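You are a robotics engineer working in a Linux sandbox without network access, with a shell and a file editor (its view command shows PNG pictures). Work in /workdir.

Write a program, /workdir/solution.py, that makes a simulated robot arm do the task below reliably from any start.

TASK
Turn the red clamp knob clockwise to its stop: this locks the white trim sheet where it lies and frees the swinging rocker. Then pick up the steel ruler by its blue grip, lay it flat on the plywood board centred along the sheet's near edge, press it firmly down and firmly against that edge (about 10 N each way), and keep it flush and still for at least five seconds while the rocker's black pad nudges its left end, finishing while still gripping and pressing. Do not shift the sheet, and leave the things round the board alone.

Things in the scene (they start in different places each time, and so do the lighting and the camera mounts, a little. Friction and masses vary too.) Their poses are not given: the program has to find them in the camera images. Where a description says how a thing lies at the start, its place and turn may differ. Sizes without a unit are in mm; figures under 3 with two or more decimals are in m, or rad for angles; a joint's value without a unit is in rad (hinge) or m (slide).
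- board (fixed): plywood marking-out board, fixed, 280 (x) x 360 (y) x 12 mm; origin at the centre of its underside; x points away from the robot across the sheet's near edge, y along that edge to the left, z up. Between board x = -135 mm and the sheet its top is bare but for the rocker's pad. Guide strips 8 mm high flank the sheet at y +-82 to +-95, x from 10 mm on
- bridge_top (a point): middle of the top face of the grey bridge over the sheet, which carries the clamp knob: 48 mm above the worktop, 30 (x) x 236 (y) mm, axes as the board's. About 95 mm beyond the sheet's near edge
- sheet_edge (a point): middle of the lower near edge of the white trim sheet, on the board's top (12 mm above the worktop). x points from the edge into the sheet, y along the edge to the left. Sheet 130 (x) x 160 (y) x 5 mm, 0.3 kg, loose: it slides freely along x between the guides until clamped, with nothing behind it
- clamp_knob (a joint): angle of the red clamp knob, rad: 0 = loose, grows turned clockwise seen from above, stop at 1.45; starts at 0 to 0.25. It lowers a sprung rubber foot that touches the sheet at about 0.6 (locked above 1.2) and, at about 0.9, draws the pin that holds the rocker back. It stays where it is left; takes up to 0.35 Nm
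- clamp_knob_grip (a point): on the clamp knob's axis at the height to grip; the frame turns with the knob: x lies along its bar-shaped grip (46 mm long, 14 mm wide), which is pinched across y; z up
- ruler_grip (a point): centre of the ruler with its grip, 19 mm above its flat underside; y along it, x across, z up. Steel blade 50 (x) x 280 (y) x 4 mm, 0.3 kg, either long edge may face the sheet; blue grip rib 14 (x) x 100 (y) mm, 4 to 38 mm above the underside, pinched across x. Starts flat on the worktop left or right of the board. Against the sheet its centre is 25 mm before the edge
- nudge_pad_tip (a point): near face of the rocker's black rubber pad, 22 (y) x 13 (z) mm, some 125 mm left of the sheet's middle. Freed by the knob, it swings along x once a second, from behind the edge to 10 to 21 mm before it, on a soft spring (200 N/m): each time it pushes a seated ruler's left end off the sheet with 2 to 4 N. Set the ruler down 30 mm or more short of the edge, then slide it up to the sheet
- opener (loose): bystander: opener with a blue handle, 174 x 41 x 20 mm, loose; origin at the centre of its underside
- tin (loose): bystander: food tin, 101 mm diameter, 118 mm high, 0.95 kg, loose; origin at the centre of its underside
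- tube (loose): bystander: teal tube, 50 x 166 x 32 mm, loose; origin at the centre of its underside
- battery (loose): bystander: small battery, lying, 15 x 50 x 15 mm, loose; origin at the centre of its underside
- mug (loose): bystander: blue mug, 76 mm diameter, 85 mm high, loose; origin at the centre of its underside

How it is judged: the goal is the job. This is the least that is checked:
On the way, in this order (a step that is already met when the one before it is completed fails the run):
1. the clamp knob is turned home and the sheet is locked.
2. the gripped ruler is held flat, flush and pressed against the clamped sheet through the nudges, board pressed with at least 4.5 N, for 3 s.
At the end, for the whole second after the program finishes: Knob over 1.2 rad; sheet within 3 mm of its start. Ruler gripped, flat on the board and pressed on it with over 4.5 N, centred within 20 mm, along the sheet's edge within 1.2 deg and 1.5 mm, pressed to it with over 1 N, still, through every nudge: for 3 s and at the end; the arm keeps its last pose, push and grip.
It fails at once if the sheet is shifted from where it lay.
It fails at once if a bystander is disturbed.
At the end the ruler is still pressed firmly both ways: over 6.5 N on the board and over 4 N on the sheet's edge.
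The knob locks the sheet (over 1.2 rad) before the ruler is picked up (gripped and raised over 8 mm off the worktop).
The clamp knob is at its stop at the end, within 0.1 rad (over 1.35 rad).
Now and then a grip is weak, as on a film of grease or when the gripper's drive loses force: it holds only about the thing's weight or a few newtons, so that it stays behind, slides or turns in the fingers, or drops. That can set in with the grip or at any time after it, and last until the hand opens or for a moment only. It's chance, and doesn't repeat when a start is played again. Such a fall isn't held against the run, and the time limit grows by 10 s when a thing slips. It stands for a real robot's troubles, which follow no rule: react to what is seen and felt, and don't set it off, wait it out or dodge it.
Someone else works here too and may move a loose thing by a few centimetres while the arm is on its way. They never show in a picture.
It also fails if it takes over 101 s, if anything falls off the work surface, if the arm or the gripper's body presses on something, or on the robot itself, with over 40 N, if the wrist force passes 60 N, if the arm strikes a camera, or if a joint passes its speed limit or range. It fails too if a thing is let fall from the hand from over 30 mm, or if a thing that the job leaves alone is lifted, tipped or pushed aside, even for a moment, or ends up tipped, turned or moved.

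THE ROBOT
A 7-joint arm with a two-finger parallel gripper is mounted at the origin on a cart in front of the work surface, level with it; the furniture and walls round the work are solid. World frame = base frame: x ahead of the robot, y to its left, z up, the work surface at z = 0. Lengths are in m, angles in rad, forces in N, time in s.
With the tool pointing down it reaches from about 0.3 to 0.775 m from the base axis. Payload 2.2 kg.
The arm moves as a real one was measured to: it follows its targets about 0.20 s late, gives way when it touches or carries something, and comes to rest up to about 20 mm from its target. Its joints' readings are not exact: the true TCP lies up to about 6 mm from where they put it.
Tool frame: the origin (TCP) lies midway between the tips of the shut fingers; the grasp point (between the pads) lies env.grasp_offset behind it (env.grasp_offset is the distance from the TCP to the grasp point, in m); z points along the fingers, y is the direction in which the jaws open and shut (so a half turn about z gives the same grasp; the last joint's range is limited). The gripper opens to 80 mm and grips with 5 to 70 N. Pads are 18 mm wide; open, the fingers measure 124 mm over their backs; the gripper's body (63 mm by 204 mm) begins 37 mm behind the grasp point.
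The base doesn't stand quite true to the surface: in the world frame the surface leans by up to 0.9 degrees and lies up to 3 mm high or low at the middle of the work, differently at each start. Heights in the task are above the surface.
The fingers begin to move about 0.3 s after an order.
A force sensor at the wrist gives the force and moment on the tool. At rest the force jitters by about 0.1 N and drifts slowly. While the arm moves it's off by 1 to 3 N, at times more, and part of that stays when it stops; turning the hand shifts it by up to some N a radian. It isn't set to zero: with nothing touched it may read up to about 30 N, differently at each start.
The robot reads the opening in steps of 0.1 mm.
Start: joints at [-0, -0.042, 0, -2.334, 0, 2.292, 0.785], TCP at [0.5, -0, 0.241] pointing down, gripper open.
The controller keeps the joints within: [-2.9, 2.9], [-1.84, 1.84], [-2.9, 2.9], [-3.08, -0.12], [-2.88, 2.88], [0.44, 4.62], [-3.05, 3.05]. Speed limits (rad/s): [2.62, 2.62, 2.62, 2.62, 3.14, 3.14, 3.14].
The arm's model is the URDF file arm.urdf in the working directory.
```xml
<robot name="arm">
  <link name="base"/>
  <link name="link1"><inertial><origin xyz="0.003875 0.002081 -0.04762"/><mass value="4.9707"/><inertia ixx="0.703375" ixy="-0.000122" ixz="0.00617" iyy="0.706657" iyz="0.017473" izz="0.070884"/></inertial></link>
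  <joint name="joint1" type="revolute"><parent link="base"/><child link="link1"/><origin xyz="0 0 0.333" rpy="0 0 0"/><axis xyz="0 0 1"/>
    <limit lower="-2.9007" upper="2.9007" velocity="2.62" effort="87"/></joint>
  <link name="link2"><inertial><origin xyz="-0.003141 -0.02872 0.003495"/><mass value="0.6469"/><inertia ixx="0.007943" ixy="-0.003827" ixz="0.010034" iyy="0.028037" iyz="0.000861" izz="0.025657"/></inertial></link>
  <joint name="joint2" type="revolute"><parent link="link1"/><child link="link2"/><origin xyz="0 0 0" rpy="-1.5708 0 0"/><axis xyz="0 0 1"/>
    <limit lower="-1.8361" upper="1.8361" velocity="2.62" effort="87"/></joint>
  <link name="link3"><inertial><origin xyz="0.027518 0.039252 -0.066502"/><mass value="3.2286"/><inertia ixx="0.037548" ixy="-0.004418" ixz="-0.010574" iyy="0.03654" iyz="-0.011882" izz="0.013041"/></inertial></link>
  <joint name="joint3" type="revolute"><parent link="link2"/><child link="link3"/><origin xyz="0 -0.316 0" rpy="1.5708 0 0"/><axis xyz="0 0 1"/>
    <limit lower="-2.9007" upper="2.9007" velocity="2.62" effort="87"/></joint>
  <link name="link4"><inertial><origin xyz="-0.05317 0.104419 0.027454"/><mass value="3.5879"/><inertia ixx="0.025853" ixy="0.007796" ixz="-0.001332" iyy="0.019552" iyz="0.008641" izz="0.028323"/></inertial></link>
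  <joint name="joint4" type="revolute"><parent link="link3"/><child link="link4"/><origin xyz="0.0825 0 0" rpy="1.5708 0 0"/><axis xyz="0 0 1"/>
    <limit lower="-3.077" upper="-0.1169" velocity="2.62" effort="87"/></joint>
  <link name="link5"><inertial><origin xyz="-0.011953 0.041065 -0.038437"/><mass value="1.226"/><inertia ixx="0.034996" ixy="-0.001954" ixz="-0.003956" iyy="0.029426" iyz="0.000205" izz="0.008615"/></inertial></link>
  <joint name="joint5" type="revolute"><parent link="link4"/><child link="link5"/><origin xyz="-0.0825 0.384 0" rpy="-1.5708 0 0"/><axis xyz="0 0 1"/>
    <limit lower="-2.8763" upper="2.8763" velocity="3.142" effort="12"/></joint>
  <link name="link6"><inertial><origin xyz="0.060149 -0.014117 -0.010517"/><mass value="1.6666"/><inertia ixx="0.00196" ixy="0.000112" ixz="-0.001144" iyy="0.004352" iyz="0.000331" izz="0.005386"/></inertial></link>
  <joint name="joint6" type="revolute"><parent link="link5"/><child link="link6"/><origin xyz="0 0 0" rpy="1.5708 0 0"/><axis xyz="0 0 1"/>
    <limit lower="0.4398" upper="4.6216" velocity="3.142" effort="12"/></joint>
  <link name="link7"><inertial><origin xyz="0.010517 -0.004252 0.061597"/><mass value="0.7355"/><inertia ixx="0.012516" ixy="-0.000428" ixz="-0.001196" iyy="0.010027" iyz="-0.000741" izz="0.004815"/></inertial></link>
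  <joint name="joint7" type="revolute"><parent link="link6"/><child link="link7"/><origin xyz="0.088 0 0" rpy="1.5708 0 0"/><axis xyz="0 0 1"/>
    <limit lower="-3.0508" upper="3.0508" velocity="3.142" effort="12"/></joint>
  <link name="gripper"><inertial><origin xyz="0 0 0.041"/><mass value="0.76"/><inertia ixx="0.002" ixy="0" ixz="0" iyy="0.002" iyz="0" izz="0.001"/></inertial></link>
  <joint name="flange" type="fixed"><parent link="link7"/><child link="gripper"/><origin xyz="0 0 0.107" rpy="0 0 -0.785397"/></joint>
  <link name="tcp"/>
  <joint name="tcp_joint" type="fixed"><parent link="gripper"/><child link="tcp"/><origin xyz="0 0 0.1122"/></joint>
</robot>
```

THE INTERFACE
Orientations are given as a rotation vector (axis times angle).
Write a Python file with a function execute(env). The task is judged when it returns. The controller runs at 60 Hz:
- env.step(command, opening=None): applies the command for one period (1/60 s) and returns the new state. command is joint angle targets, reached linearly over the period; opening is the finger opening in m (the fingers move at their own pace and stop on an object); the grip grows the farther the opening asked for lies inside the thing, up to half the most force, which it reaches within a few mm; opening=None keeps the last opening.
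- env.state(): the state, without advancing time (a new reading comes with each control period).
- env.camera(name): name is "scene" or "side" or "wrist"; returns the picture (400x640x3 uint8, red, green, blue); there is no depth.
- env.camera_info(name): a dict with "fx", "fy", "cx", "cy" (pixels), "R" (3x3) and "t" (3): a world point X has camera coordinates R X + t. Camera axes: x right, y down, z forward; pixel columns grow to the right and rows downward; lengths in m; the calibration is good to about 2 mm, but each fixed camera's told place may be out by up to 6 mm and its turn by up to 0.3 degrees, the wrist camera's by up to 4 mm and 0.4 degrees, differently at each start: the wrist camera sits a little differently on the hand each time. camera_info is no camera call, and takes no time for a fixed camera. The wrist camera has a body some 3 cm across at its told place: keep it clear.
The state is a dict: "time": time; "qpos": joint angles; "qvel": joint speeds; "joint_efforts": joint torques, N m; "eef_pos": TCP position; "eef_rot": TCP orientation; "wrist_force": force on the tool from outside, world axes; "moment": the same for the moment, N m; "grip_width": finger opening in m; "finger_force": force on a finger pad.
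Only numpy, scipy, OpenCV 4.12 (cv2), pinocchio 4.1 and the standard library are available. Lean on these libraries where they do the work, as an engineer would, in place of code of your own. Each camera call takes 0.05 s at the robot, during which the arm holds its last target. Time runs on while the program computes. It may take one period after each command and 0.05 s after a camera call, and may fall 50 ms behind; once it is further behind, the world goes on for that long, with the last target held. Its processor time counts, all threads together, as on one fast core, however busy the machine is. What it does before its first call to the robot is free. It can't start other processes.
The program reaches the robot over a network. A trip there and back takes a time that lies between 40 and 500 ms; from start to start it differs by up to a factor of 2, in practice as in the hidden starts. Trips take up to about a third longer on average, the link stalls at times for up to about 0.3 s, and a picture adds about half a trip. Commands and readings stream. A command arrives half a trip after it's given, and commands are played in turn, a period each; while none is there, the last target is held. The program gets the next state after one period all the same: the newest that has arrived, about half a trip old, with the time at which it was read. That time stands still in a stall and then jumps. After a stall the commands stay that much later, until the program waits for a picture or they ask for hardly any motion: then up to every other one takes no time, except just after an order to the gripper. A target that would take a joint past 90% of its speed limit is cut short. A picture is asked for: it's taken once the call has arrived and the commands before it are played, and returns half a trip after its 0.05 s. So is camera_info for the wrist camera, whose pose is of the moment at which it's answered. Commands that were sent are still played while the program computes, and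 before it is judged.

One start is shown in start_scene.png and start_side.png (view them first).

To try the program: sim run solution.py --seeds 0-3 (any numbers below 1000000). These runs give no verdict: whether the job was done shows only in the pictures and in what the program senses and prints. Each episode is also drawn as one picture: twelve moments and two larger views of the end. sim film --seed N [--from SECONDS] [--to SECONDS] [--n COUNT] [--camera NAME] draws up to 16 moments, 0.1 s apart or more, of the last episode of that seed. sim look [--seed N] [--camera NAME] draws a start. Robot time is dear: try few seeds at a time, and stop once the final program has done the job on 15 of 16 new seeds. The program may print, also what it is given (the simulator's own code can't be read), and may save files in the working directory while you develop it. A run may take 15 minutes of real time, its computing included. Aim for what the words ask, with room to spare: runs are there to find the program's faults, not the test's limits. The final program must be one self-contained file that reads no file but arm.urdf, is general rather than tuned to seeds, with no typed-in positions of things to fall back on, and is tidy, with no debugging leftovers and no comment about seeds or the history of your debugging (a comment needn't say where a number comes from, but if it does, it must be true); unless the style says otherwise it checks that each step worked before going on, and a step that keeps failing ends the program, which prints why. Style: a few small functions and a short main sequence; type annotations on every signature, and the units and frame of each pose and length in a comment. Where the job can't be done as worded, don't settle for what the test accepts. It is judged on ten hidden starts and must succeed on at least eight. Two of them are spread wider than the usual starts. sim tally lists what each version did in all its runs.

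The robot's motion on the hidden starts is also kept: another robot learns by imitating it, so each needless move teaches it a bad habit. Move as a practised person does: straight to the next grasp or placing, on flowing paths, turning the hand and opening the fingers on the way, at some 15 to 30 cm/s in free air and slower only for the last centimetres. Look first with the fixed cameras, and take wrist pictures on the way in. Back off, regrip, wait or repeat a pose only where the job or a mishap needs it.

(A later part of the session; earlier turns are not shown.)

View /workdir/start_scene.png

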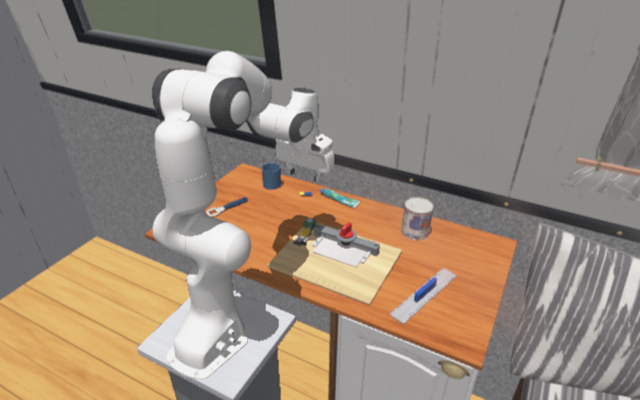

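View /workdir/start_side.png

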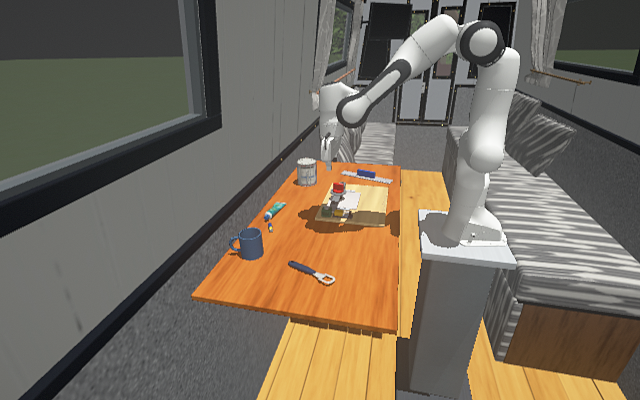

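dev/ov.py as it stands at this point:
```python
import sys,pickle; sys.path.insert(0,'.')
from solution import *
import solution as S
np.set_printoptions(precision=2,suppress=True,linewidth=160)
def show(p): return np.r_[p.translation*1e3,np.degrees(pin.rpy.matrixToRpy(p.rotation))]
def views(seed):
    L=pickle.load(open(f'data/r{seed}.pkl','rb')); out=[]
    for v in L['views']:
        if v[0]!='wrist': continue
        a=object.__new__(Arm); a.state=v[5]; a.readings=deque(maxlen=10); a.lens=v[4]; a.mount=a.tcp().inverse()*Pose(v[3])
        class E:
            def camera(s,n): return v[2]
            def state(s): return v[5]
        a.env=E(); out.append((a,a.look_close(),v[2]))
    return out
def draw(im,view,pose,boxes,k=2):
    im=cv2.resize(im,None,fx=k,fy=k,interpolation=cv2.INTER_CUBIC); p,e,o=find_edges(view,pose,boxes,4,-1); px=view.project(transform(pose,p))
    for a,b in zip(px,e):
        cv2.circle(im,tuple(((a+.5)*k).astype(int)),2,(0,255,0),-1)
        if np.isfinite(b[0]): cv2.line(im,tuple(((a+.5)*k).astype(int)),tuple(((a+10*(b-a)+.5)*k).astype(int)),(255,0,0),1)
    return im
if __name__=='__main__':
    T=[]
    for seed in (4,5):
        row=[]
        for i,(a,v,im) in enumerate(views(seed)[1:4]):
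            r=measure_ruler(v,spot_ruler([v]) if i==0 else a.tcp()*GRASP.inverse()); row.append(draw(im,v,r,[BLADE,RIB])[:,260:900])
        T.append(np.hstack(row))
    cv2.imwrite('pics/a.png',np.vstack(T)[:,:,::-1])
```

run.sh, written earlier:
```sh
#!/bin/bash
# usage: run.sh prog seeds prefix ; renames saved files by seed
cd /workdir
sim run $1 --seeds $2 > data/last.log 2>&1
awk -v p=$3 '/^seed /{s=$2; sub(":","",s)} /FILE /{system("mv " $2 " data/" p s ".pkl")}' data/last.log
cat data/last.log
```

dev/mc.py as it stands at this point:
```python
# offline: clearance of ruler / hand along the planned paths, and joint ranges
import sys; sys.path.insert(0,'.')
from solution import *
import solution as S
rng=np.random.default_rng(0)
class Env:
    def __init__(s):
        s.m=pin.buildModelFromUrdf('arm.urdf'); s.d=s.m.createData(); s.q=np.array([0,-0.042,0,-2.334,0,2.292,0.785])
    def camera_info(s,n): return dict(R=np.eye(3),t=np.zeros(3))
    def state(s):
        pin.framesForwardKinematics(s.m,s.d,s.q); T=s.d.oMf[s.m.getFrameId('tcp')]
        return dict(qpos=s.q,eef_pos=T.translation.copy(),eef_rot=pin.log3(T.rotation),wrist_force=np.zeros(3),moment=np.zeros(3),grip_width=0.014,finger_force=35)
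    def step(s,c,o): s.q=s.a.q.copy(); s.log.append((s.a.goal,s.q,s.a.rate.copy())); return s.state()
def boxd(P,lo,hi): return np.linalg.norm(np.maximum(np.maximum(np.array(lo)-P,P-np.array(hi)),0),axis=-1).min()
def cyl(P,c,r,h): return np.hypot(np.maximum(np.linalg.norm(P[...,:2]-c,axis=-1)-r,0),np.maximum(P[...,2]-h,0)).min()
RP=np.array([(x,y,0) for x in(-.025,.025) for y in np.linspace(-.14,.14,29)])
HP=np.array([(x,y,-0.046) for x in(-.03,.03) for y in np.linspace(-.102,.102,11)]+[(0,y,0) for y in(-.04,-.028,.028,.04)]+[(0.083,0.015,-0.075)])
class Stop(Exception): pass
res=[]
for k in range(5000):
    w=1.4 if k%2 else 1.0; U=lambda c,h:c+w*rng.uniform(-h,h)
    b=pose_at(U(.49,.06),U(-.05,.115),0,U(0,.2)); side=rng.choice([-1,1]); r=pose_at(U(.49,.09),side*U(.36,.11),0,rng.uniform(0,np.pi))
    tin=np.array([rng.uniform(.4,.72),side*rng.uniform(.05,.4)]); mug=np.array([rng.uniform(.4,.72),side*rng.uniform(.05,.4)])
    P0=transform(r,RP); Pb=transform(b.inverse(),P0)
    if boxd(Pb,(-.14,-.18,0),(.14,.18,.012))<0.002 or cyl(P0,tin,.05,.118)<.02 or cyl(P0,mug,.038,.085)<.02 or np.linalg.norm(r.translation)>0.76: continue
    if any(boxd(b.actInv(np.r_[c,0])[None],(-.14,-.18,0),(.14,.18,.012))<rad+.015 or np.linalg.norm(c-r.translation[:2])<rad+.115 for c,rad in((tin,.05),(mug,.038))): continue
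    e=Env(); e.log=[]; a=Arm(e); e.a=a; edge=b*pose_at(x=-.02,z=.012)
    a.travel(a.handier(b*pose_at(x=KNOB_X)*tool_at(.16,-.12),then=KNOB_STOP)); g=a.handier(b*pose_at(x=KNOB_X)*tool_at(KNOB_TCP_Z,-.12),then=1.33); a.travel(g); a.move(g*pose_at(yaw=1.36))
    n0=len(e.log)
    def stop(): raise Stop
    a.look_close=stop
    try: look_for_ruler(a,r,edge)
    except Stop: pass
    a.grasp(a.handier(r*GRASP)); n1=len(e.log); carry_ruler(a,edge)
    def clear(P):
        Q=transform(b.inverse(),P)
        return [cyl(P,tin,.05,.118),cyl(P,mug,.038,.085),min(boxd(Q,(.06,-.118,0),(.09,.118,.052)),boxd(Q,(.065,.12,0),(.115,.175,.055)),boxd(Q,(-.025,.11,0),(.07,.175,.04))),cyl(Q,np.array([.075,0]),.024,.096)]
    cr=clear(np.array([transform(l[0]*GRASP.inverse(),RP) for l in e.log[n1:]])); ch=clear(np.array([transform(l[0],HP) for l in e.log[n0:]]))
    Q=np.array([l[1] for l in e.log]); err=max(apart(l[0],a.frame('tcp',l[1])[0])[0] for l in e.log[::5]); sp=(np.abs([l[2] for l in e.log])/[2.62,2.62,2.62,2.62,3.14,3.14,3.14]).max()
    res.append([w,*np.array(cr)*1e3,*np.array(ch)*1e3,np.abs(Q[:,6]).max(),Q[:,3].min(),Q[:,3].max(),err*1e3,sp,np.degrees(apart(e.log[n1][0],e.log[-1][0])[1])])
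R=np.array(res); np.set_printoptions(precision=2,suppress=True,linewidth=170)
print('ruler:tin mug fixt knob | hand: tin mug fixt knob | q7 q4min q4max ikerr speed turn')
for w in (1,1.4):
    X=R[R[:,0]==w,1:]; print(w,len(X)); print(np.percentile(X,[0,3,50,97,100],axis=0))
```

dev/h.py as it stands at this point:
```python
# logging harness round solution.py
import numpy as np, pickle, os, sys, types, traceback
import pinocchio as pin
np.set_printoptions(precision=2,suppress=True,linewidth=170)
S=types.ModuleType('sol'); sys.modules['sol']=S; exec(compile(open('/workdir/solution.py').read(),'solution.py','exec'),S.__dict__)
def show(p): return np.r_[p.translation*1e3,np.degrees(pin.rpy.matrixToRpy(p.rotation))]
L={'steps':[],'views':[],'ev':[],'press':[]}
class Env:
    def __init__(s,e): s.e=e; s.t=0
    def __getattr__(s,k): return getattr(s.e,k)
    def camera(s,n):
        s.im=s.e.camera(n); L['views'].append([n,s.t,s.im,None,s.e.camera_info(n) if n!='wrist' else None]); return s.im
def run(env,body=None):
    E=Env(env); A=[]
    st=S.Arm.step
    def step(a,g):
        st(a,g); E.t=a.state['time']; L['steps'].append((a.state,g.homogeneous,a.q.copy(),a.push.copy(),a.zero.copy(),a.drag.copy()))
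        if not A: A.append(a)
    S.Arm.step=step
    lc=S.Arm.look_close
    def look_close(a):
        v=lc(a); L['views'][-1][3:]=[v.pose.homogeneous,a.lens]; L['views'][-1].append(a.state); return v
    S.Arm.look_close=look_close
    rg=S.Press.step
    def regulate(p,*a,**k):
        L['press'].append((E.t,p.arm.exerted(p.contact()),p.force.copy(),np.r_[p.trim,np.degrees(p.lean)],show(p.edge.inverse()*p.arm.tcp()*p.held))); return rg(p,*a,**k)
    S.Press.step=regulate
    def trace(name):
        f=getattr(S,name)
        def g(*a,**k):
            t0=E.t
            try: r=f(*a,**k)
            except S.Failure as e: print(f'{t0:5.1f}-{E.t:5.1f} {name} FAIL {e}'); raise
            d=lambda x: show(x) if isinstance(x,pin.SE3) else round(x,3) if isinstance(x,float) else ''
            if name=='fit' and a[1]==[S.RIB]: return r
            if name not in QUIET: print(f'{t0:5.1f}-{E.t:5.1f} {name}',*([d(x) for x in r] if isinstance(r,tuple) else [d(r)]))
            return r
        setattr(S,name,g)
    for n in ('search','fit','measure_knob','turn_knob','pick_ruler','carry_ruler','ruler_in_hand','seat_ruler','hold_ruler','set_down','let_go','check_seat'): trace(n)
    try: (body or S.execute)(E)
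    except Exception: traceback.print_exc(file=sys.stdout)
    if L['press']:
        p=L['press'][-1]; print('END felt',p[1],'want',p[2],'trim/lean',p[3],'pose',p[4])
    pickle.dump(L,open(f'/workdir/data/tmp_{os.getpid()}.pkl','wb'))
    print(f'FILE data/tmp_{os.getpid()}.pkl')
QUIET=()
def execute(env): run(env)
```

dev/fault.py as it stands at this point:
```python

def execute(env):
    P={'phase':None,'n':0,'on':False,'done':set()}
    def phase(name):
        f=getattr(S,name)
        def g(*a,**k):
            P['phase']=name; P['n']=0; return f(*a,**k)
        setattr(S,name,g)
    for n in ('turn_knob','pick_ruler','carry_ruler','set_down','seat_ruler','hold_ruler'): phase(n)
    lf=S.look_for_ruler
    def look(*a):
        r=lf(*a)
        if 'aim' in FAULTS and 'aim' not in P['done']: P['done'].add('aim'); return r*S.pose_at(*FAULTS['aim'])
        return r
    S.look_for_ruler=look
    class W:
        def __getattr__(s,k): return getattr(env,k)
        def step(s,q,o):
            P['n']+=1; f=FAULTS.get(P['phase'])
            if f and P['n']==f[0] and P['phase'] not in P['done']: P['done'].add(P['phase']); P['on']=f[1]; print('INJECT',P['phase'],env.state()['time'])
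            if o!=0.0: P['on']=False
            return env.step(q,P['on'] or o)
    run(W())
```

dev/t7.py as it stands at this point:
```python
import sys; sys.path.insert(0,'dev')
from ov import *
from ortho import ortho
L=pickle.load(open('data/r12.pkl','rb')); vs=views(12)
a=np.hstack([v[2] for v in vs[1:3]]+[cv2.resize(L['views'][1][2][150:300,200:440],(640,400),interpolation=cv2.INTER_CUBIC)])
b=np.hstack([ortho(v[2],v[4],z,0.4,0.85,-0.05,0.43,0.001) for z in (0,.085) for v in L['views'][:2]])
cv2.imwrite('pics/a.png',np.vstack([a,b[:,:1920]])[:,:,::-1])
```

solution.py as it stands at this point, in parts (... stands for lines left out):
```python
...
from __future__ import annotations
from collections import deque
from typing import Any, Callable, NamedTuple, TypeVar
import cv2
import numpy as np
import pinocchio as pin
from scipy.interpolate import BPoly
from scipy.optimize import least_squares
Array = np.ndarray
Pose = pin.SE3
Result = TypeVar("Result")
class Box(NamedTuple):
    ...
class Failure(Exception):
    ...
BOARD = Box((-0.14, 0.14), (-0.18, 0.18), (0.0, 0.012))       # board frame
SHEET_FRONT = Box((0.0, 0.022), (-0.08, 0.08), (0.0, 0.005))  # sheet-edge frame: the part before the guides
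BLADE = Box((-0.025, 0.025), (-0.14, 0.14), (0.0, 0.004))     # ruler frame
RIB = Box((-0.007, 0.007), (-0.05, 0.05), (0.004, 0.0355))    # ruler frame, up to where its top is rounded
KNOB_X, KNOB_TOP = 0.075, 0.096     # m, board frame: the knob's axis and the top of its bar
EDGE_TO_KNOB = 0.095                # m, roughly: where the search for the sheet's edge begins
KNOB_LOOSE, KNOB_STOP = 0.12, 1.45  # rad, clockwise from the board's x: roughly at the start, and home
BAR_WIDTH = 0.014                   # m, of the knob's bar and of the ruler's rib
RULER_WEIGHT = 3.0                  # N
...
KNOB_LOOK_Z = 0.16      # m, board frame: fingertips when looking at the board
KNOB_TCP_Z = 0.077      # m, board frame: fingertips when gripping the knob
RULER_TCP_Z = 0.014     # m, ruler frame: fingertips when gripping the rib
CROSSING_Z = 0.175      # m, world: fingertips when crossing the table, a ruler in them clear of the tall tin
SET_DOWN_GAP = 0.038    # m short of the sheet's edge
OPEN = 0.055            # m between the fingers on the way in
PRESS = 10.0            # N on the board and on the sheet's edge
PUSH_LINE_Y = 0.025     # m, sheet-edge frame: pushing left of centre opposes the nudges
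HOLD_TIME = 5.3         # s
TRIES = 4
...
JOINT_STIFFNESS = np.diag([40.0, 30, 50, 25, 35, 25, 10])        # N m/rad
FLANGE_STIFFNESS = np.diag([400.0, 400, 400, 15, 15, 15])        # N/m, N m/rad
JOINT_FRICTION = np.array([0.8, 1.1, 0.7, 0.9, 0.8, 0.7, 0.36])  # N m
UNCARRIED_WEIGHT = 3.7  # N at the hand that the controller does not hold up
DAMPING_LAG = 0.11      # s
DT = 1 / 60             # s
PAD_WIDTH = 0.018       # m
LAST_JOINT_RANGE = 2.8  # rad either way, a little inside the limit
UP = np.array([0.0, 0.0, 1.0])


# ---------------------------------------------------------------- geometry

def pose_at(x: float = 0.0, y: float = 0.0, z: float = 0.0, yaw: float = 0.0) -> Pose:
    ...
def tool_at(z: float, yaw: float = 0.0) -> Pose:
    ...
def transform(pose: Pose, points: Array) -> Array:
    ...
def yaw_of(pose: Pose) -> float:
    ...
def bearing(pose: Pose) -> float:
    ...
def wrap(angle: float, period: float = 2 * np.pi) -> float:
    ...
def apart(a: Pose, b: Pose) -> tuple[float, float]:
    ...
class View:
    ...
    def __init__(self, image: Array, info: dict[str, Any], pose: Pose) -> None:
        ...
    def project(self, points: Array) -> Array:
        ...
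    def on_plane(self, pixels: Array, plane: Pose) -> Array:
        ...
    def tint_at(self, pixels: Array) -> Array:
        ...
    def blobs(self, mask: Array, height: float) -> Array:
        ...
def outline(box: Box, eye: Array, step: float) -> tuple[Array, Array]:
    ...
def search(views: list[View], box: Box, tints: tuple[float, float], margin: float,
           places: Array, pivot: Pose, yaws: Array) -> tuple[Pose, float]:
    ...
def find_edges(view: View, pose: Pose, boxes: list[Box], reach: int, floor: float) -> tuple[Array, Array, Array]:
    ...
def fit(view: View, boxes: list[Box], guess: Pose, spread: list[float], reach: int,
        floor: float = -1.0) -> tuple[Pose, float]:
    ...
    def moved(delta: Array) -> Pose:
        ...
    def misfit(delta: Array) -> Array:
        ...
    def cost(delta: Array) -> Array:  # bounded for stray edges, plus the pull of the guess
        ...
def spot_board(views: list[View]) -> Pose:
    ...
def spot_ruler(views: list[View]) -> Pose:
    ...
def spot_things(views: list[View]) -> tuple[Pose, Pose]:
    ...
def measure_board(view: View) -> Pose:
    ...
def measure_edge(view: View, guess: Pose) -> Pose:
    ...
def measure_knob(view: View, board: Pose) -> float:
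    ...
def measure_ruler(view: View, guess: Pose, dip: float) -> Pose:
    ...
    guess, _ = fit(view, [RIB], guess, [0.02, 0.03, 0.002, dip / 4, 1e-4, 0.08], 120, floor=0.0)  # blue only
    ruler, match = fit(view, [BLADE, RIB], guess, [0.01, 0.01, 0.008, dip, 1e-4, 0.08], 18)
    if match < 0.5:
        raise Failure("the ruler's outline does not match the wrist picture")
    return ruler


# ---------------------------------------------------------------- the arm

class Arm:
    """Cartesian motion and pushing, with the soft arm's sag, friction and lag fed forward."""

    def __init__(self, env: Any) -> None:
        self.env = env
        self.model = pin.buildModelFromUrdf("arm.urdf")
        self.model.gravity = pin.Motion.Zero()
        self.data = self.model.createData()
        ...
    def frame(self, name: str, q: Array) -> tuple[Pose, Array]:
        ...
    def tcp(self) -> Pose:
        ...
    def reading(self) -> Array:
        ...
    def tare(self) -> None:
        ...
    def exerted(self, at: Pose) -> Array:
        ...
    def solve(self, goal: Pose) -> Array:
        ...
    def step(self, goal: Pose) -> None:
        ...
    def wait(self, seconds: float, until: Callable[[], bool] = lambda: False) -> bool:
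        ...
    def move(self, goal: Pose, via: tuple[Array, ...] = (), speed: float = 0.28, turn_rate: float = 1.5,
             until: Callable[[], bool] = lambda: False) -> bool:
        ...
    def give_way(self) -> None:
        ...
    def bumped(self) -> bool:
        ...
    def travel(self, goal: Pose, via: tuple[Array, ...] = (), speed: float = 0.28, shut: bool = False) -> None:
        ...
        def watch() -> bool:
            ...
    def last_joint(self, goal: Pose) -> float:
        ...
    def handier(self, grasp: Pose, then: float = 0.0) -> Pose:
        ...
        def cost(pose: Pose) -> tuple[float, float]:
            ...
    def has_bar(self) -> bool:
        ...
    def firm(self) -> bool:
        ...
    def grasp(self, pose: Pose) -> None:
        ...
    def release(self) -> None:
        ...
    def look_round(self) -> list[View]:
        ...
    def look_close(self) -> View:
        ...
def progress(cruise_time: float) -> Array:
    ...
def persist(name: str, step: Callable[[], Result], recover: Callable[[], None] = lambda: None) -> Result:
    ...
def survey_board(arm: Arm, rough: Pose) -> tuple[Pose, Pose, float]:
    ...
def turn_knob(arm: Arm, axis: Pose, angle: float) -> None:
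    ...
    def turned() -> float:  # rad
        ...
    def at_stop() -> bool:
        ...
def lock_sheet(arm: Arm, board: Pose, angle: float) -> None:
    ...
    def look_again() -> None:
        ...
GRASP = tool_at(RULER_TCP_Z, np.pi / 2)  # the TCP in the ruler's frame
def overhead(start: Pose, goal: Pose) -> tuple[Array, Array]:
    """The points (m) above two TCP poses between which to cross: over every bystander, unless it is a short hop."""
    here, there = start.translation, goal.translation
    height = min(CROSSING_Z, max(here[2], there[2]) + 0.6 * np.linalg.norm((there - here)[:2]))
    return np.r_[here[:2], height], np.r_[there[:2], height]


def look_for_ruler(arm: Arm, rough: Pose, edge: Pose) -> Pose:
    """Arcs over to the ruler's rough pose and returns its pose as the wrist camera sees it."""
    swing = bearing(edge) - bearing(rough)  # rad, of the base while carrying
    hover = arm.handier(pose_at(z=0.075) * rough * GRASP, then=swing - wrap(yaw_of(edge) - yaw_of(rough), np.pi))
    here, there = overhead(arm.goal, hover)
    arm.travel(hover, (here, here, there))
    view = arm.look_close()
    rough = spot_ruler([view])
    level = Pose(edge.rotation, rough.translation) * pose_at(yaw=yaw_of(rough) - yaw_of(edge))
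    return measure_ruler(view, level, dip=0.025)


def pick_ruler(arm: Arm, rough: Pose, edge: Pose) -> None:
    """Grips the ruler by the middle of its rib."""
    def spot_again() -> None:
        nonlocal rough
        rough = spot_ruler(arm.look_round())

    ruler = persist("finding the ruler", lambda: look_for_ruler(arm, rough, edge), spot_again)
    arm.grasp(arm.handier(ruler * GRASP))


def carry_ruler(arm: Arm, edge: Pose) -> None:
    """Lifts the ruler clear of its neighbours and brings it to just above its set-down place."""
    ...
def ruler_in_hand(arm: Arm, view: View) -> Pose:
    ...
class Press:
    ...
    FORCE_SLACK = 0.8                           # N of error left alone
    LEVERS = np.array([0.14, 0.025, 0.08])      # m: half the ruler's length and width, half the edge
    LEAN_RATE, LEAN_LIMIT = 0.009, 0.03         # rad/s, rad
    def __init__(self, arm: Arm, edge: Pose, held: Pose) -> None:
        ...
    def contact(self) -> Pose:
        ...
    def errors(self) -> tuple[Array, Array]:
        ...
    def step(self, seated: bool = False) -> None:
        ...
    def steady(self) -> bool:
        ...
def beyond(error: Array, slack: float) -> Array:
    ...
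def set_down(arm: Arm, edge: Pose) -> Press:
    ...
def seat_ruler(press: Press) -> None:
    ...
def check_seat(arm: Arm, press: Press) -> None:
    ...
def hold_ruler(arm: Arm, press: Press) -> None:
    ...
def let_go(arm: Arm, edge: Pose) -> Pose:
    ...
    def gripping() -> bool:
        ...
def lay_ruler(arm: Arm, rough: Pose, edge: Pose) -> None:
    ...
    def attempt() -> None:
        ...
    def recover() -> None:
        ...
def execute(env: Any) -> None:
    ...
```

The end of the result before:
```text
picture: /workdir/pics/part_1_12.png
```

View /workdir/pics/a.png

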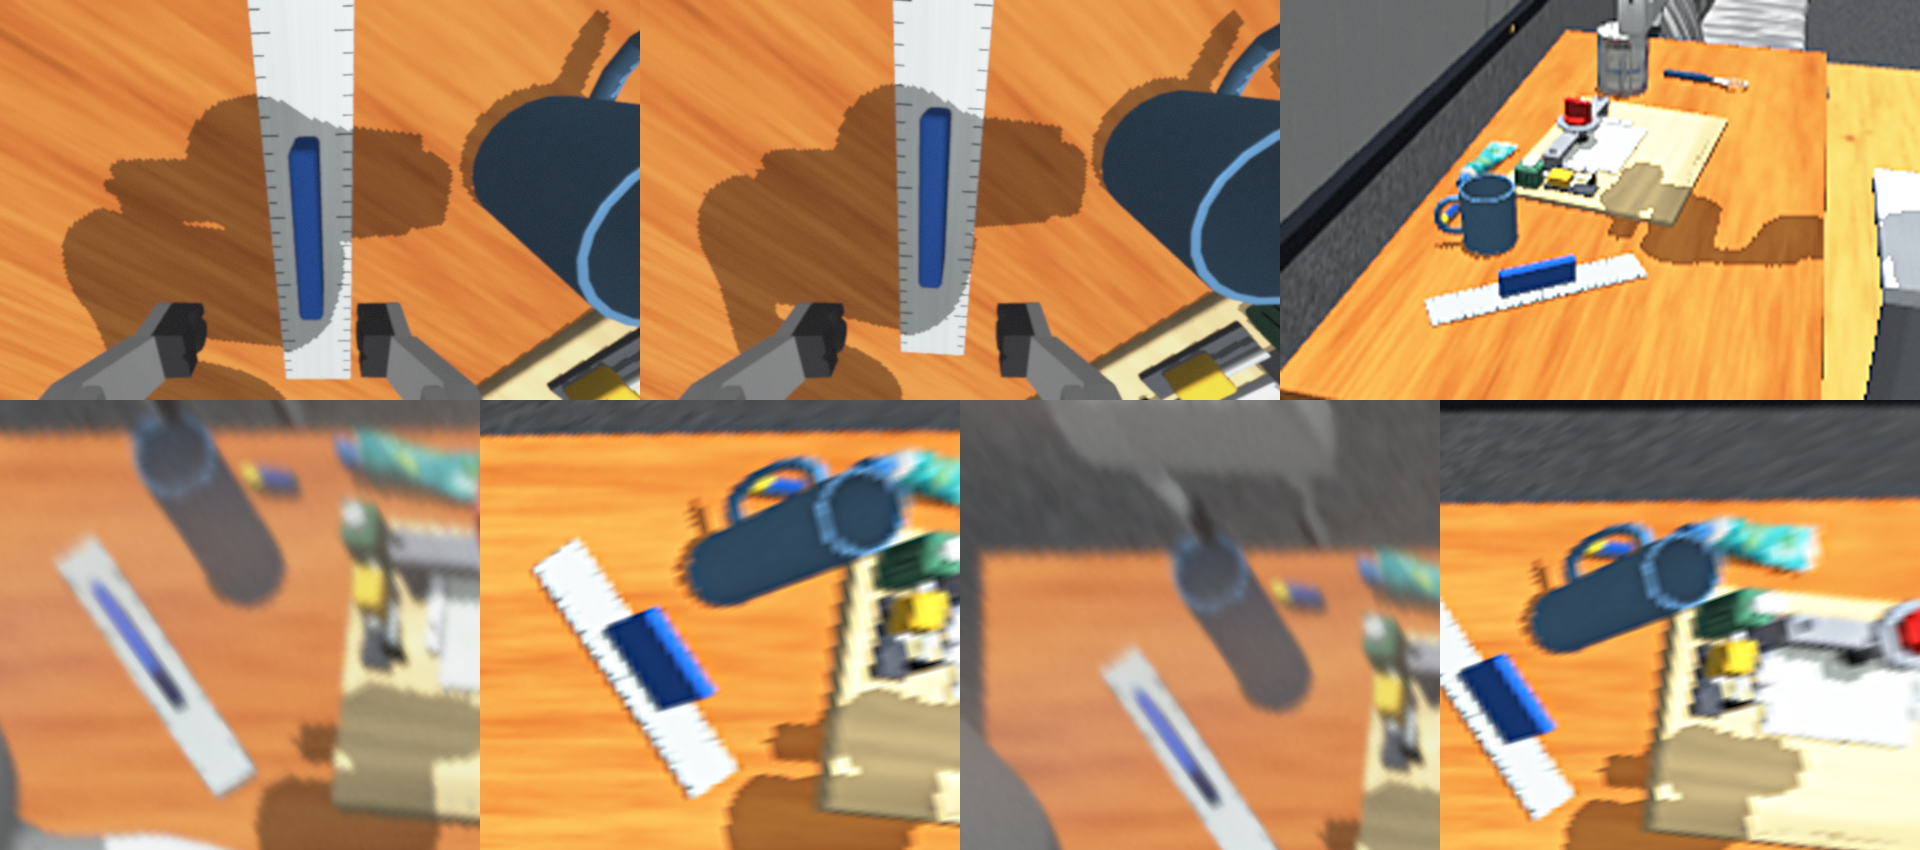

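```bash
cd /workdir; python - <<'E'
s=open('solution.py').read()
def rep(a,b):
    global s
    assert s.count(a)==1,a
    s=s.replace(a,b)
rep('''

# ---------------------------------------------------------------- the arm
''','''

def room_beside(view: View, ruler: Pose, side: int) -> float:
    """How far (m, up to HAND_REACH) from the rib's middle nothing tall stands, towards the ruler's side * x."""
    x, y = np.meshgrid(np.arange(0.04, HAND_REACH, 0.002), np.linspace(-0.04, 0.04, 11))  # m, ruler frame
    foot, top = (view.tint_at(view.project(transform(ruler, np.dstack([side * x, y, np.full_like(x, z)]))))
                 for z in (0.0, 0.05))
    taken = (foot > -0.12) & ~(top < -0.12)  # no wood is seen behind either
    return float(x[taken].min(initial=HAND_REACH))


# ---------------------------------------------------------------- the arm
''')
rep("LAST_JOINT_RANGE =","HAND_REACH = 0.114      # m from the TCP along the jaws: the gripper's body and some room to spare\nLAST_JOINT_RANGE =")
rep('''def look_for_ruler(arm: Arm, rough: Pose, edge: Pose) -> Pose:
    """Arcs over to the ruler's rough pose and returns its pose as the wrist camera sees it."""''','''def look_for_ruler(arm: Arm, rough: Pose, edge: Pose) -> tuple[Pose, View]:
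    """Arcs over to the ruler's rough pose. Returns its pose as the wrist camera sees it, and that picture."""''')
rep("level, dip=0.025)","level, dip=0.025), view")
rep('''    """Grips the ruler by the middle of its rib."""''','''    """Grips the ruler by the middle of its rib.

    Beside something tall the hand comes down off centre, so that the closing jaws draw the ruler clear.
    """''')
rep('''    ruler = persist("finding''','''    ruler, view = persist("finding''')
rep('''    arm.grasp(arm.handier(ruler * GRASP))
''','''    aside = np.clip(room_beside(view, ruler, 1) - room_beside(view, ruler, -1), -0.026, 0.026)  # m, ruler's x
    arm.opening = min(OPEN + 2 * abs(aside), 0.08)
    arm.grasp(arm.handier(ruler * pose_at(x=aside) * GRASP))
''')
open('solution.py','w').write(s)
E
cat > dev/t8.py <<'E'
import sys; sys.path.insert(0,'dev')
from ov import *
for seed in [2]+list(range(4,29)):
    vs=views(seed); b=measure_board(vs[0][1]); out=[]
    for a,v,im in vs[1:]:
        if a.state['grip_width']>0.03 and a.tcp().translation[2]<0.13:
            r=spot_ruler([v]); m=measure_ruler(v,Pose(b.rotation,r.translation)*pose_at(yaw=yaw_of(r)-yaw_of(b)),.025)
            out.append([round(1e3*room_beside(v,m,s)) for s in (1,-1)])
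    print(seed,out,end='; ')
E
python dev/t8.py; sed -i 's/except Stop: pass/except Stop: pass/' dev/mc.py
```

```text
2 [[114, 114]]; 4 [[114, 114]]; 5 [[114, 114], [40, 114]]; 6 [[114, 114], [114, 114], [78, 40], [62, 48]]; 7 [[114, 114]]; 8 [[114, 114]]; 9 [[114, 114]]; 10 [[114, 114]]; 11 [[114, 114]]; 12 [[114, 94], [114, 98]]; 13 [[114, 114]]; 14 [[114, 114], [114, 114], [114, 114], [114, 114], [114, 114], [114, 114]]; 15 [[114, 114]]; 16 [[114, 114]]; 17 [[114, 114]]; 18 [[114, 114], [114, 114]]; 19 [[114, 114], [114, 62], [114, 40]]; 20 [[114, 114]]; 21 [[114, 114]]; 22 [[114, 114]]; 23 [[114, 114]]; 24 [[114, 114]]; 25 [[114, 114]]; 26 [[114, 114]]; 27 [[114, 114]]; 28 [[114, 114]];
```

```bash
cd /workdir; python - <<'E'
s=open('solution.py').read()
a='''    aside = np.clip(room_beside(view, ruler, 1) - room_beside(view, ruler, -1), -0.026, 0.026)  # m, ruler's x
'''
b='''    aside = 0.0  # m, along the ruler's x
    if abs(edge.actInv(ruler.translation)[1]) > SHEET_FRONT.y[1]:  # no bystander stands before the sheet
        aside = np.clip(room_beside(view, ruler, 1) - room_beside(view, ruler, -1), -0.026, 0.026)
'''
assert a in s; open('solution.py','w').write(s.replace(a,b))
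E
awk 'length>120{print FNR}' solution.py; sim run solution.py --seeds 12 2>&1 | grep -v -e printed; sim tally solution.py | tail -1; sim film --seed 12 --from 8.4 --to 11.2 --n 8 --camera wrist
```

View /workdir/pics/part_2_12.png

```text
seed 12: ran (24.64 s, 0.06 s of it while the program computed)
  peaks (forces smoothed over 0.04 s; joint_speed as a share of its limit): {'wrist_N': 20.7, 'joint_speed': 0.41}
    done: the sheet is locked and the ruler is held along its edge
seed 12 drawn, picture: /workdir/pics/film_62_12.png
1 run
version 13, solution.py as it stands: 1 runs, on seeds 12; peak wrist force 21 N, highest fall 0 mm, largest shift of a thing to be left alone 0 mm
picture: /workdir/pics/part_2_12.png
```

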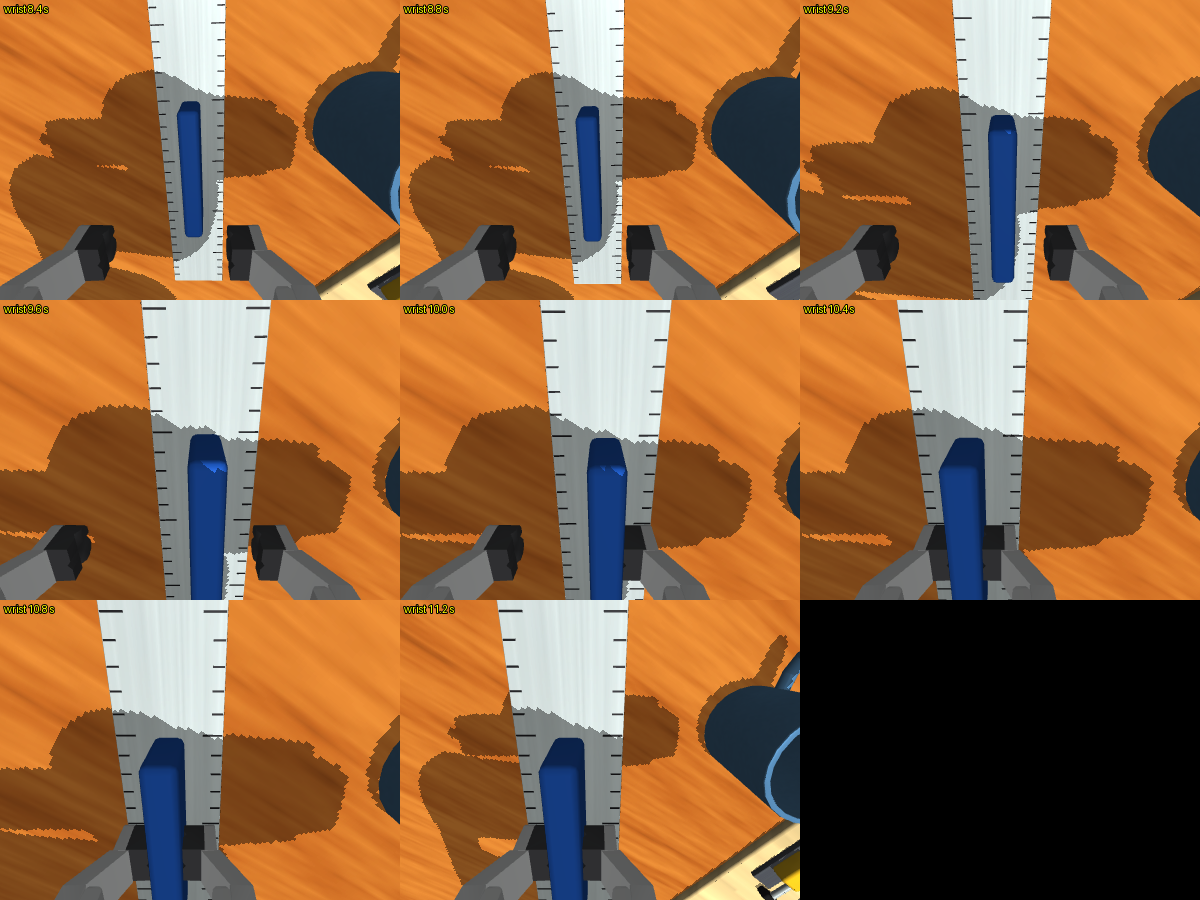

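```bash
cd /workdir; sed -i "s/if o!=0.0: P\['on'\]=False/if o!=0.0 or (f and P['n']>f[0]+8): P['on']=False/" dev/fault.py; (cat dev/h.py; echo "FAULTS={'carry_ruler':(85,0.0152)}"; cat dev/fault.py) > dev/f_d.py; dev/run.sh dev/f_d.py 29-30 r | grep -v -e FILE -e printed -e ruler_in_hand -e 'measure_knob'; sim tally | tail -1
```

```text
seed 29: ran (30.64 s, 0.1 s of it while the program computed)
  peaks (forces smoothed over 0.04 s; joint_speed as a share of its limit): {'wrist_N': 17.9, 'joint_speed': 0.41}
      0.0-  0.0 search [ 500.7  -124.59    0.      0.      0.     -5.  ] 1.027
      0.0-  0.0 search [556.79 245.4    0.     0.    -0.    52.  ] 0.896
      1.6-  1.6 search [ 505.36 -149.23    0.      0.      0.     -7.5 ] 0.875
      1.6-  1.6 fit [ 501.69 -140.46    2.48   -1.27   -0.48   -3.33] 0.941
      1.6-  1.6 fit [ 478.2  -138.46   15.69   -1.27   -0.48   -3.38] 0.533
      1.6-  5.5 turn_knob 
      7.7-  7.7 search [552.32 245.68   0.     0.    -0.    52.  ] 1.0
      7.7-  7.7 fit [549.45 246.81   0.6   -2.09   0.76  51.35] 1.0
      5.5-  9.4 pick_ruler 
      9.4-  9.9 carry_ruler FAIL the ruler slipped out of the fingers
    laying the ruler: the ruler slipped out of the fingers; trying again
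      9.9- 10.5 let_go [ 553.73  247.85   12.      0.      0.   -128.76]
     11.0- 11.0 search [555.6  247.38   0.     0.    -0.    52.  ] 1.0
     11.0- 11.0 fit [552.75 248.35   1.14  -2.28   0.76  51.21] 1.0
     10.5- 12.8 pick_ruler 
    INJECT carry_ruler 14.2
     12.8- 14.8 carry_ruler FAIL the ruler slipped out of the fingers
    laying the ruler: the ruler slipped out of the fingers; trying again
     14.8- 15.5 let_go [ 437.04  -35.03   12.      0.      0.   -169.66]
     16.2- 16.2 search [440.21  -4.82   0.     0.    -0.     4.  ] 0.952
     16.2- 16.2 fit [438.71  -9.79  12.11  -2.96  -0.24   7.39] 0.973
     15.5- 18.2 pick_ruler 
     18.2- 19.7 carry_ruler 
     19.7- 19.7 fit [ 412.78 -134.19   35.77   -0.51    0.35  178.31] 1.0
     19.7- 19.7 fit [ 480.07 -126.95   15.47   -1.28   -0.47   -2.89] 0.609
     19.7- 21.5 set_down 
     21.5- 23.6 seat_ruler 
     25.0- 25.0 fit [ 453.23 -126.41   16.89    1.2     1.03  176.76] 0.735
     25.0- 25.0 check_seat 
     23.6- 29.2 hold_ruler 
    done: the sheet is locked and the ruler is held along its edge
    END felt [ 13.86  -0.99 -13.9   -0.19  -0.08  -0.02] want [ 12.86  -0.   -13.  ] trim/lean [-1.18  0.    9.25  0.   -0.4  -0.1 ] pose [-26.79  -0.74   1.21   0.04   0.56 179.78]
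seed 30: ran (28.17 s, 0.36 s of it while the program computed)
  peaks (forces smoothed over 0.04 s; joint_speed as a share of its limit): {'wrist_N': 19.81, 'joint_speed': 0.41}
      0.0-  0.0 search [471.42  36.4    0.     0.    -0.     0.  ] 1.018
      0.0-  0.0 search [ 435.99 -341.18    0.      0.     -0.    148.  ] 1.03
      1.3-  1.3 search [481.1   28.43   0.     0.    -0.     0.  ] 0.917
      1.3-  1.3 fit [476.33  25.53  -5.68  -0.74  -1.44   2.65] 0.942
      1.3-  1.3 fit [458.94  25.04   7.15  -0.74  -1.44   2.57] 0.64
      1.3-  5.4 turn_knob 
      7.6-  7.6 search [ 434.52 -345.63    0.      0.     -0.    152.  ] 1.0
      7.6-  7.6 fit [ 435.54 -342.69    0.74    1.78    1.62  151.42] 1.0
      5.4-  9.3 pick_ruler 
    INJECT carry_ruler 10.7583
      9.3- 11.4 carry_ruler FAIL the ruler slipped out of the fingers
    laying the ruler: the ruler slipped out of the fingers; trying again
     11.4- 12.1 let_go [403.21 -42.96  12.     0.    -0.   176.91]
     12.7- 12.7 search [403.86 -54.66   0.     0.    -0.   176.  ] 1.0
     12.7- 12.7 fit [403.51 -52.8    2.05   1.58   1.54 173.1 ] 1.0
     12.1- 14.6 pick_ruler 
     14.6- 15.7 carry_ruler 
     15.7- 15.7 fit [ 393.42   26.57   30.12    0.03    1.35 -177.71] 1.0
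     15.7- 15.7 fit [456.23  32.03   6.98  -0.75  -1.43   2.94] 0.6
     15.7- 17.8 set_down 
     17.8- 19.9 seat_ruler 
     22.3- 22.3 fit [ 429.88   29.31    8.33    0.95    1.29 -177.18] 0.781
     22.3- 22.3 check_seat 
     19.9- 26.6 hold_ruler 
    done: the sheet is locked and the ruler is held along its edge
    END felt [ 11.23   1.01 -12.19   0.07   0.12  -0.17] want [ 12.11  -0.   -13.  ] trim/lean [-1.74  0.    5.97  0.   -0.23  0.  ] pose [-26.54  -1.22   1.45   0.21  -0.13 179.85]
seed 29 drawn, picture: /workdir/pics/film_64_29.png
seed 30 drawn, picture: /workdir/pics/film_64_30.png
2 run
version 14, dev/f_d.py: 2 runs, on seeds 29-30; peak wrist force 20 N, highest fall 115 mm, largest shift of a thing to be left alone 0 mm
```

```bash
cd /workdir; for r in 200-207 208-215; do sim run solution.py --seeds $r 2>&1 | grep -v -e printed -e drawn | sed 's/peaks (forces[^)]*)//'; sim tally solution.py | tail -1; done; python - <<'E'
import cv2,glob,numpy as np
T=[]
for s in range(200,216):
    im=cv2.imread(sorted(glob.glob(f'pics/film_*_{s}.png'))[-1])[675:,:600]; im=cv2.resize(im,(480,360),interpolation=cv2.INTER_AREA); cv2.putText(im,str(s),(400,30),0,.9,(0,0,255),2); T.append(im)
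cv2.imwrite('pics/a.png',np.vstack([np.hstack(T[i:i+4]) for i in range(0,16,4)]))
E
```

View /workdir/pics/a.png

```text
seed 200: ran (24.57 s, 0.05 s of it while the program computed)
  : {'wrist_N': 17.58, 'joint_speed': 0.52}
    done: the sheet is locked and the ruler is held along its edge
seed 201: ran (23.1 s, 0.41 s of it while the program computed)
  : {'wrist_N': 19.33, 'joint_speed': 0.41}
    done: the sheet is locked and the ruler is held along its edge
seed 202: ran (23.32 s)
  : {'wrist_N': 16.32, 'joint_speed': 0.63}
    done: the sheet is locked and the ruler is held along its edge
seed 203: ran (25.06 s)
  : {'wrist_N': 22.16, 'joint_speed': 0.41}; upsets: ['ruler was moved 23 mm at 7.6 s']
    done: the sheet is locked and the ruler is held along its edge
seed 204: ran (26.23 s, 0.28 s of it while the program computed)
  : {'wrist_N': 18.44, 'joint_speed': 0.51}
    done: the sheet is locked and the ruler is held along its edge
seed 205: ran (23.9 s, 0.52 s of it while the program computed)
  : {'wrist_N': 17.42, 'joint_speed': 0.41}; upsets: ['ruler was moved 21 mm at 7.5 s']
    done: the sheet is locked and the ruler is held along its edge
seed 206: ran (25.11 s, 0.09 s of it while the program computed)
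  : {'wrist_N': 21.04, 'joint_speed': 0.41}; upsets: ['ruler was moved 22 mm at 8.0 s']
    done: the sheet is locked and the ruler is held along its edge
seed 207: ran (22.15 s)
  : {'wrist_N': 15.36, 'joint_speed': 0.57}; upsets: ['ruler was moved 16 mm at 1.8 s']
    done: the sheet is locked and the ruler is held along its edge
8 run
version 14, dev/f_d.py: 2 runs, on seeds 29-30; peak wrist force 20 N, highest fall 115 mm, largest shift of a thing to be left alone 0 mm
seed 208: ran (25.31 s, 0.05 s of it while the program computed)
  : {'wrist_N': 19.64, 'joint_speed': 0.45}
    done: the sheet is locked and the ruler is held along its edge
seed 209: ran (24.6 s, 0.08 s of it while the program computed)
  : {'wrist_N': 21.4, 'joint_speed': 0.41}
    done: the sheet is locked and the ruler is held along its edge
seed 210: ran (25.37 s, 0.33 s of it while the program computed)
  : {'wrist_N': 20.2, 'joint_speed': 0.41}; upsets: ['ruler was moved 23 mm at 8.0 s']
    done: the sheet is locked and the ruler is held along its edge
seed 211: ran (23.8 s, 0.31 s of it while the program computed)
  : {'wrist_N': 16.12, 'joint_speed': 0.41}; upsets: ['ruler was moved 22 mm at 7.2 s']
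    done: the sheet is locked and the ruler is held along its edge
seed 212: ran (22.14 s, 0.45 s of it while the program computed)
  : {'wrist_N': 18.06, 'joint_speed': 0.57}
    done: the sheet is locked and the ruler is held along its edge
seed 213: ran (24.37 s, 0.44 s of it while the program computed)
  : {'wrist_N': 21.74, 'joint_speed': 0.56}
    done: the sheet is locked and the ruler is held along its edge
seed 214: ran (23.61 s, 0.21 s of it while the program computed)
  : {'wrist_N': 17.66, 'joint_speed': 0.42}; upsets: ['ruler was moved 24 mm at 6.9 s']
    done: the sheet is locked and the ruler is held along its edge
seed 215: ran (25.17 s)
  : {'wrist_N': 19.92, 'joint_speed': 0.41}; upsets: ['ruler was moved 25 mm at 6.8 s']
    done: the sheet is locked and the ruler is held along its edge
8 run
version 14, dev/f_d.py: 2 runs, on seeds 29-30; peak wrist force 20 N, highest fall 115 mm, largest shift of a thing to be left alone 0 mm
```

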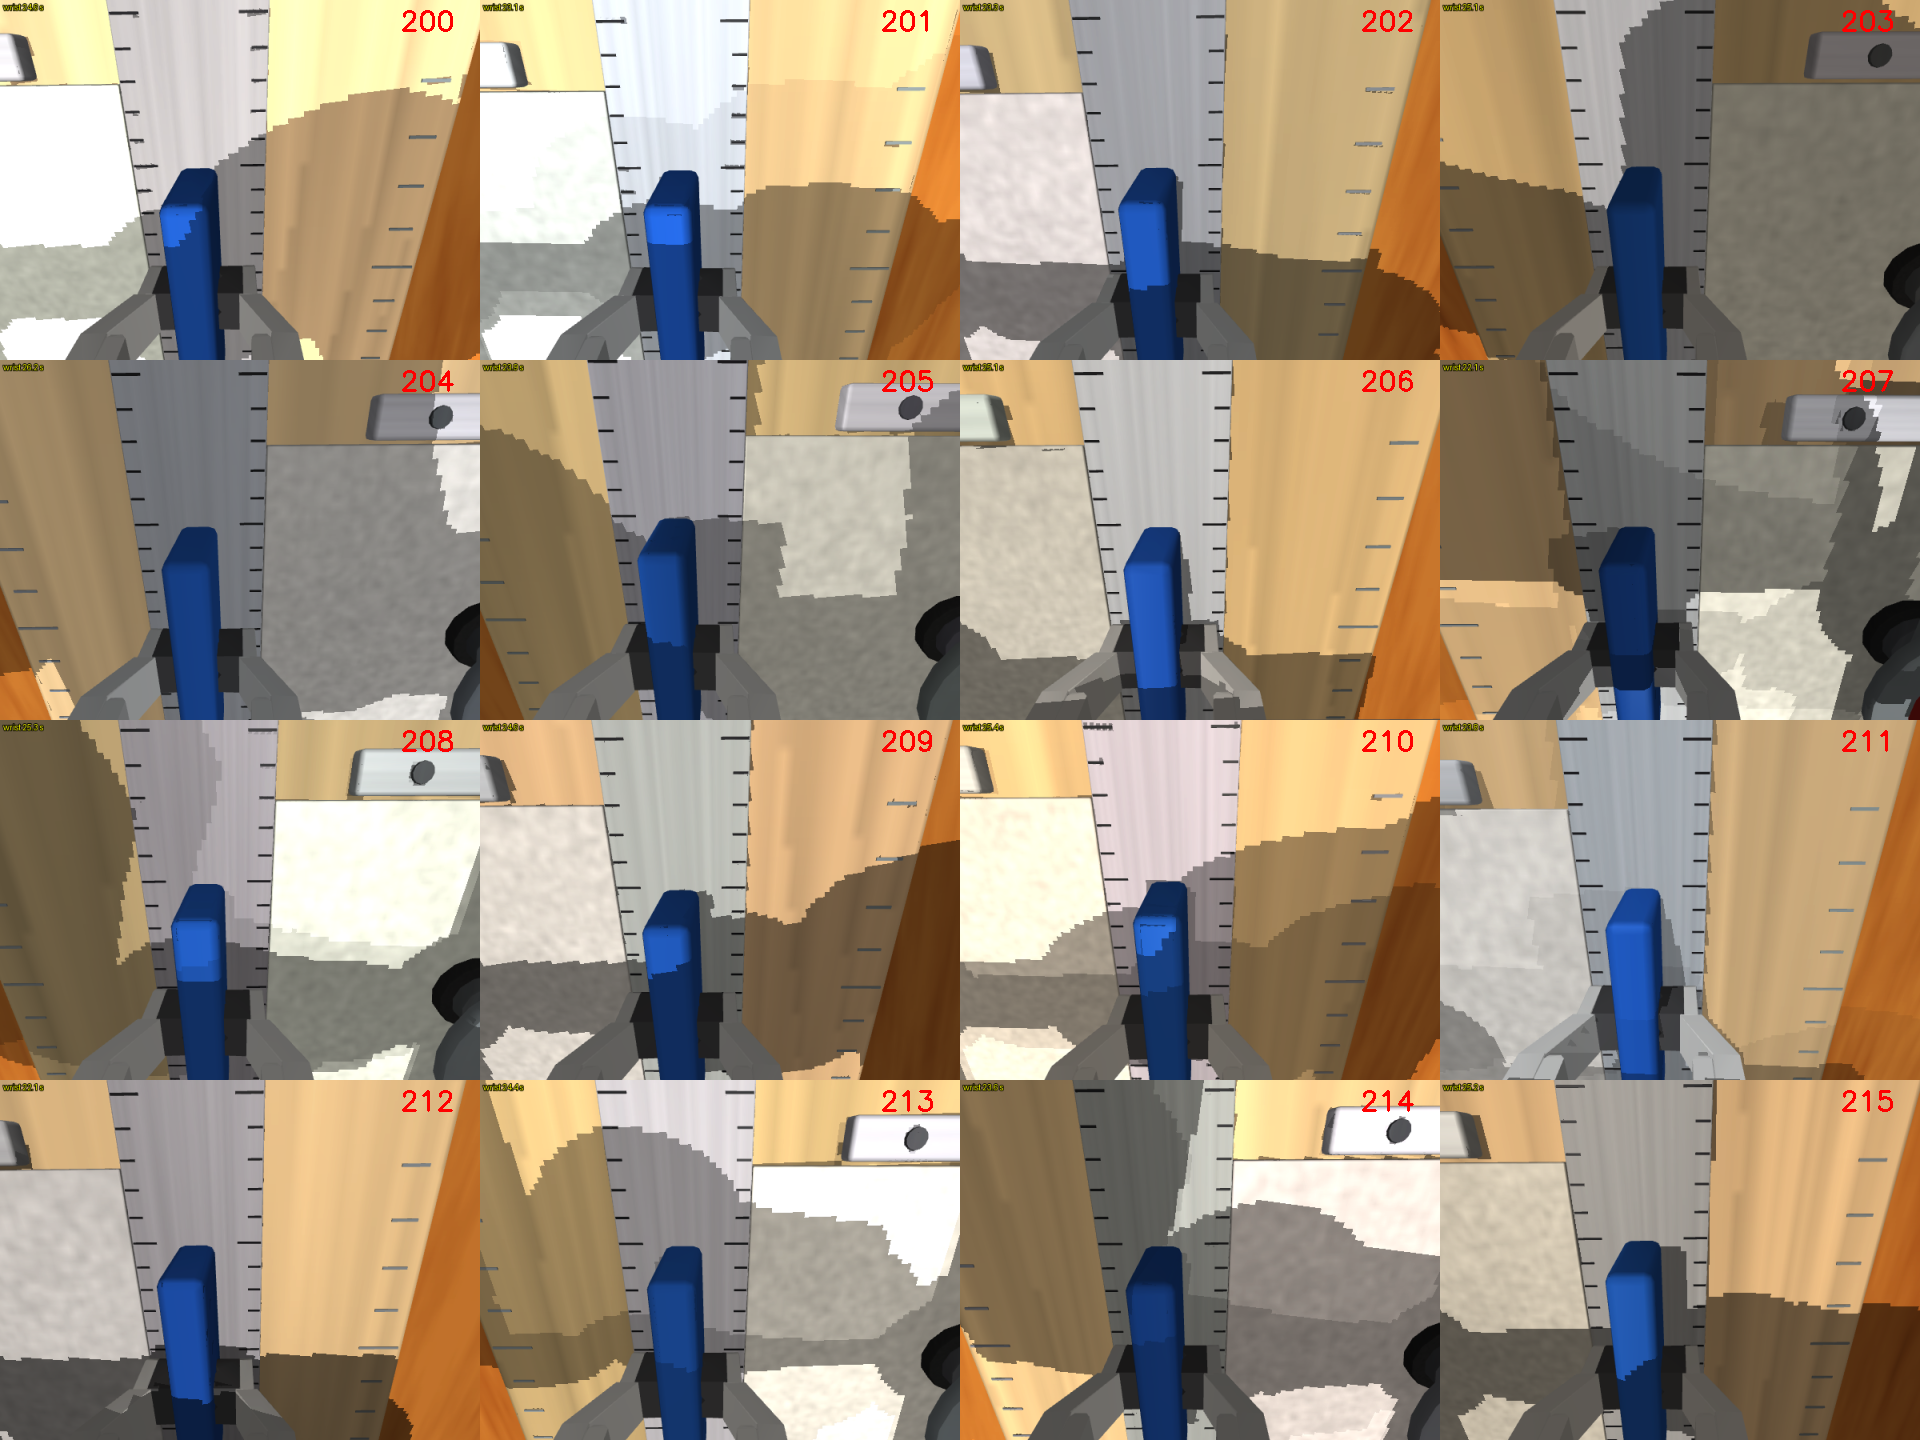

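```bash
cd /workdir; sim tally | grep "as it stands"; python - <<'E'
import ast
t=ast.parse(open('solution.py').read())
print('unannotated:',[f.name for f in ast.walk(t) if isinstance(f,ast.FunctionDef) and (f.returns is None or any(a.annotation is None and a.arg!='self' for a in f.args.args))])
E
grep -c "" solution.py; sed -n '/^def execute/,$p' solution.py
```

```text
version 13, solution.py as it stands: 17 runs, on seeds 12,200-215; peak wrist force 22 N, highest fall 0 mm, largest shift of a thing to be left alone 1 mm
unannotated: []
749
def execute(env: Any) -> None:
    """Does the job, or prints why it had to stop."""
    try:
        arm = Arm(env)
        rough_board, rough_ruler = persist("first look", lambda: spot_things(arm.look_round()))
        board, edge, angle = persist("board", lambda: survey_board(arm, rough_board))
        lock_sheet(arm, board, angle)
        lay_ruler(arm, rough_ruler, edge)
        print("done: the sheet is locked and the ruler is held along its edge")
    except Failure as why:
        print(f"stopped: {why}")
```

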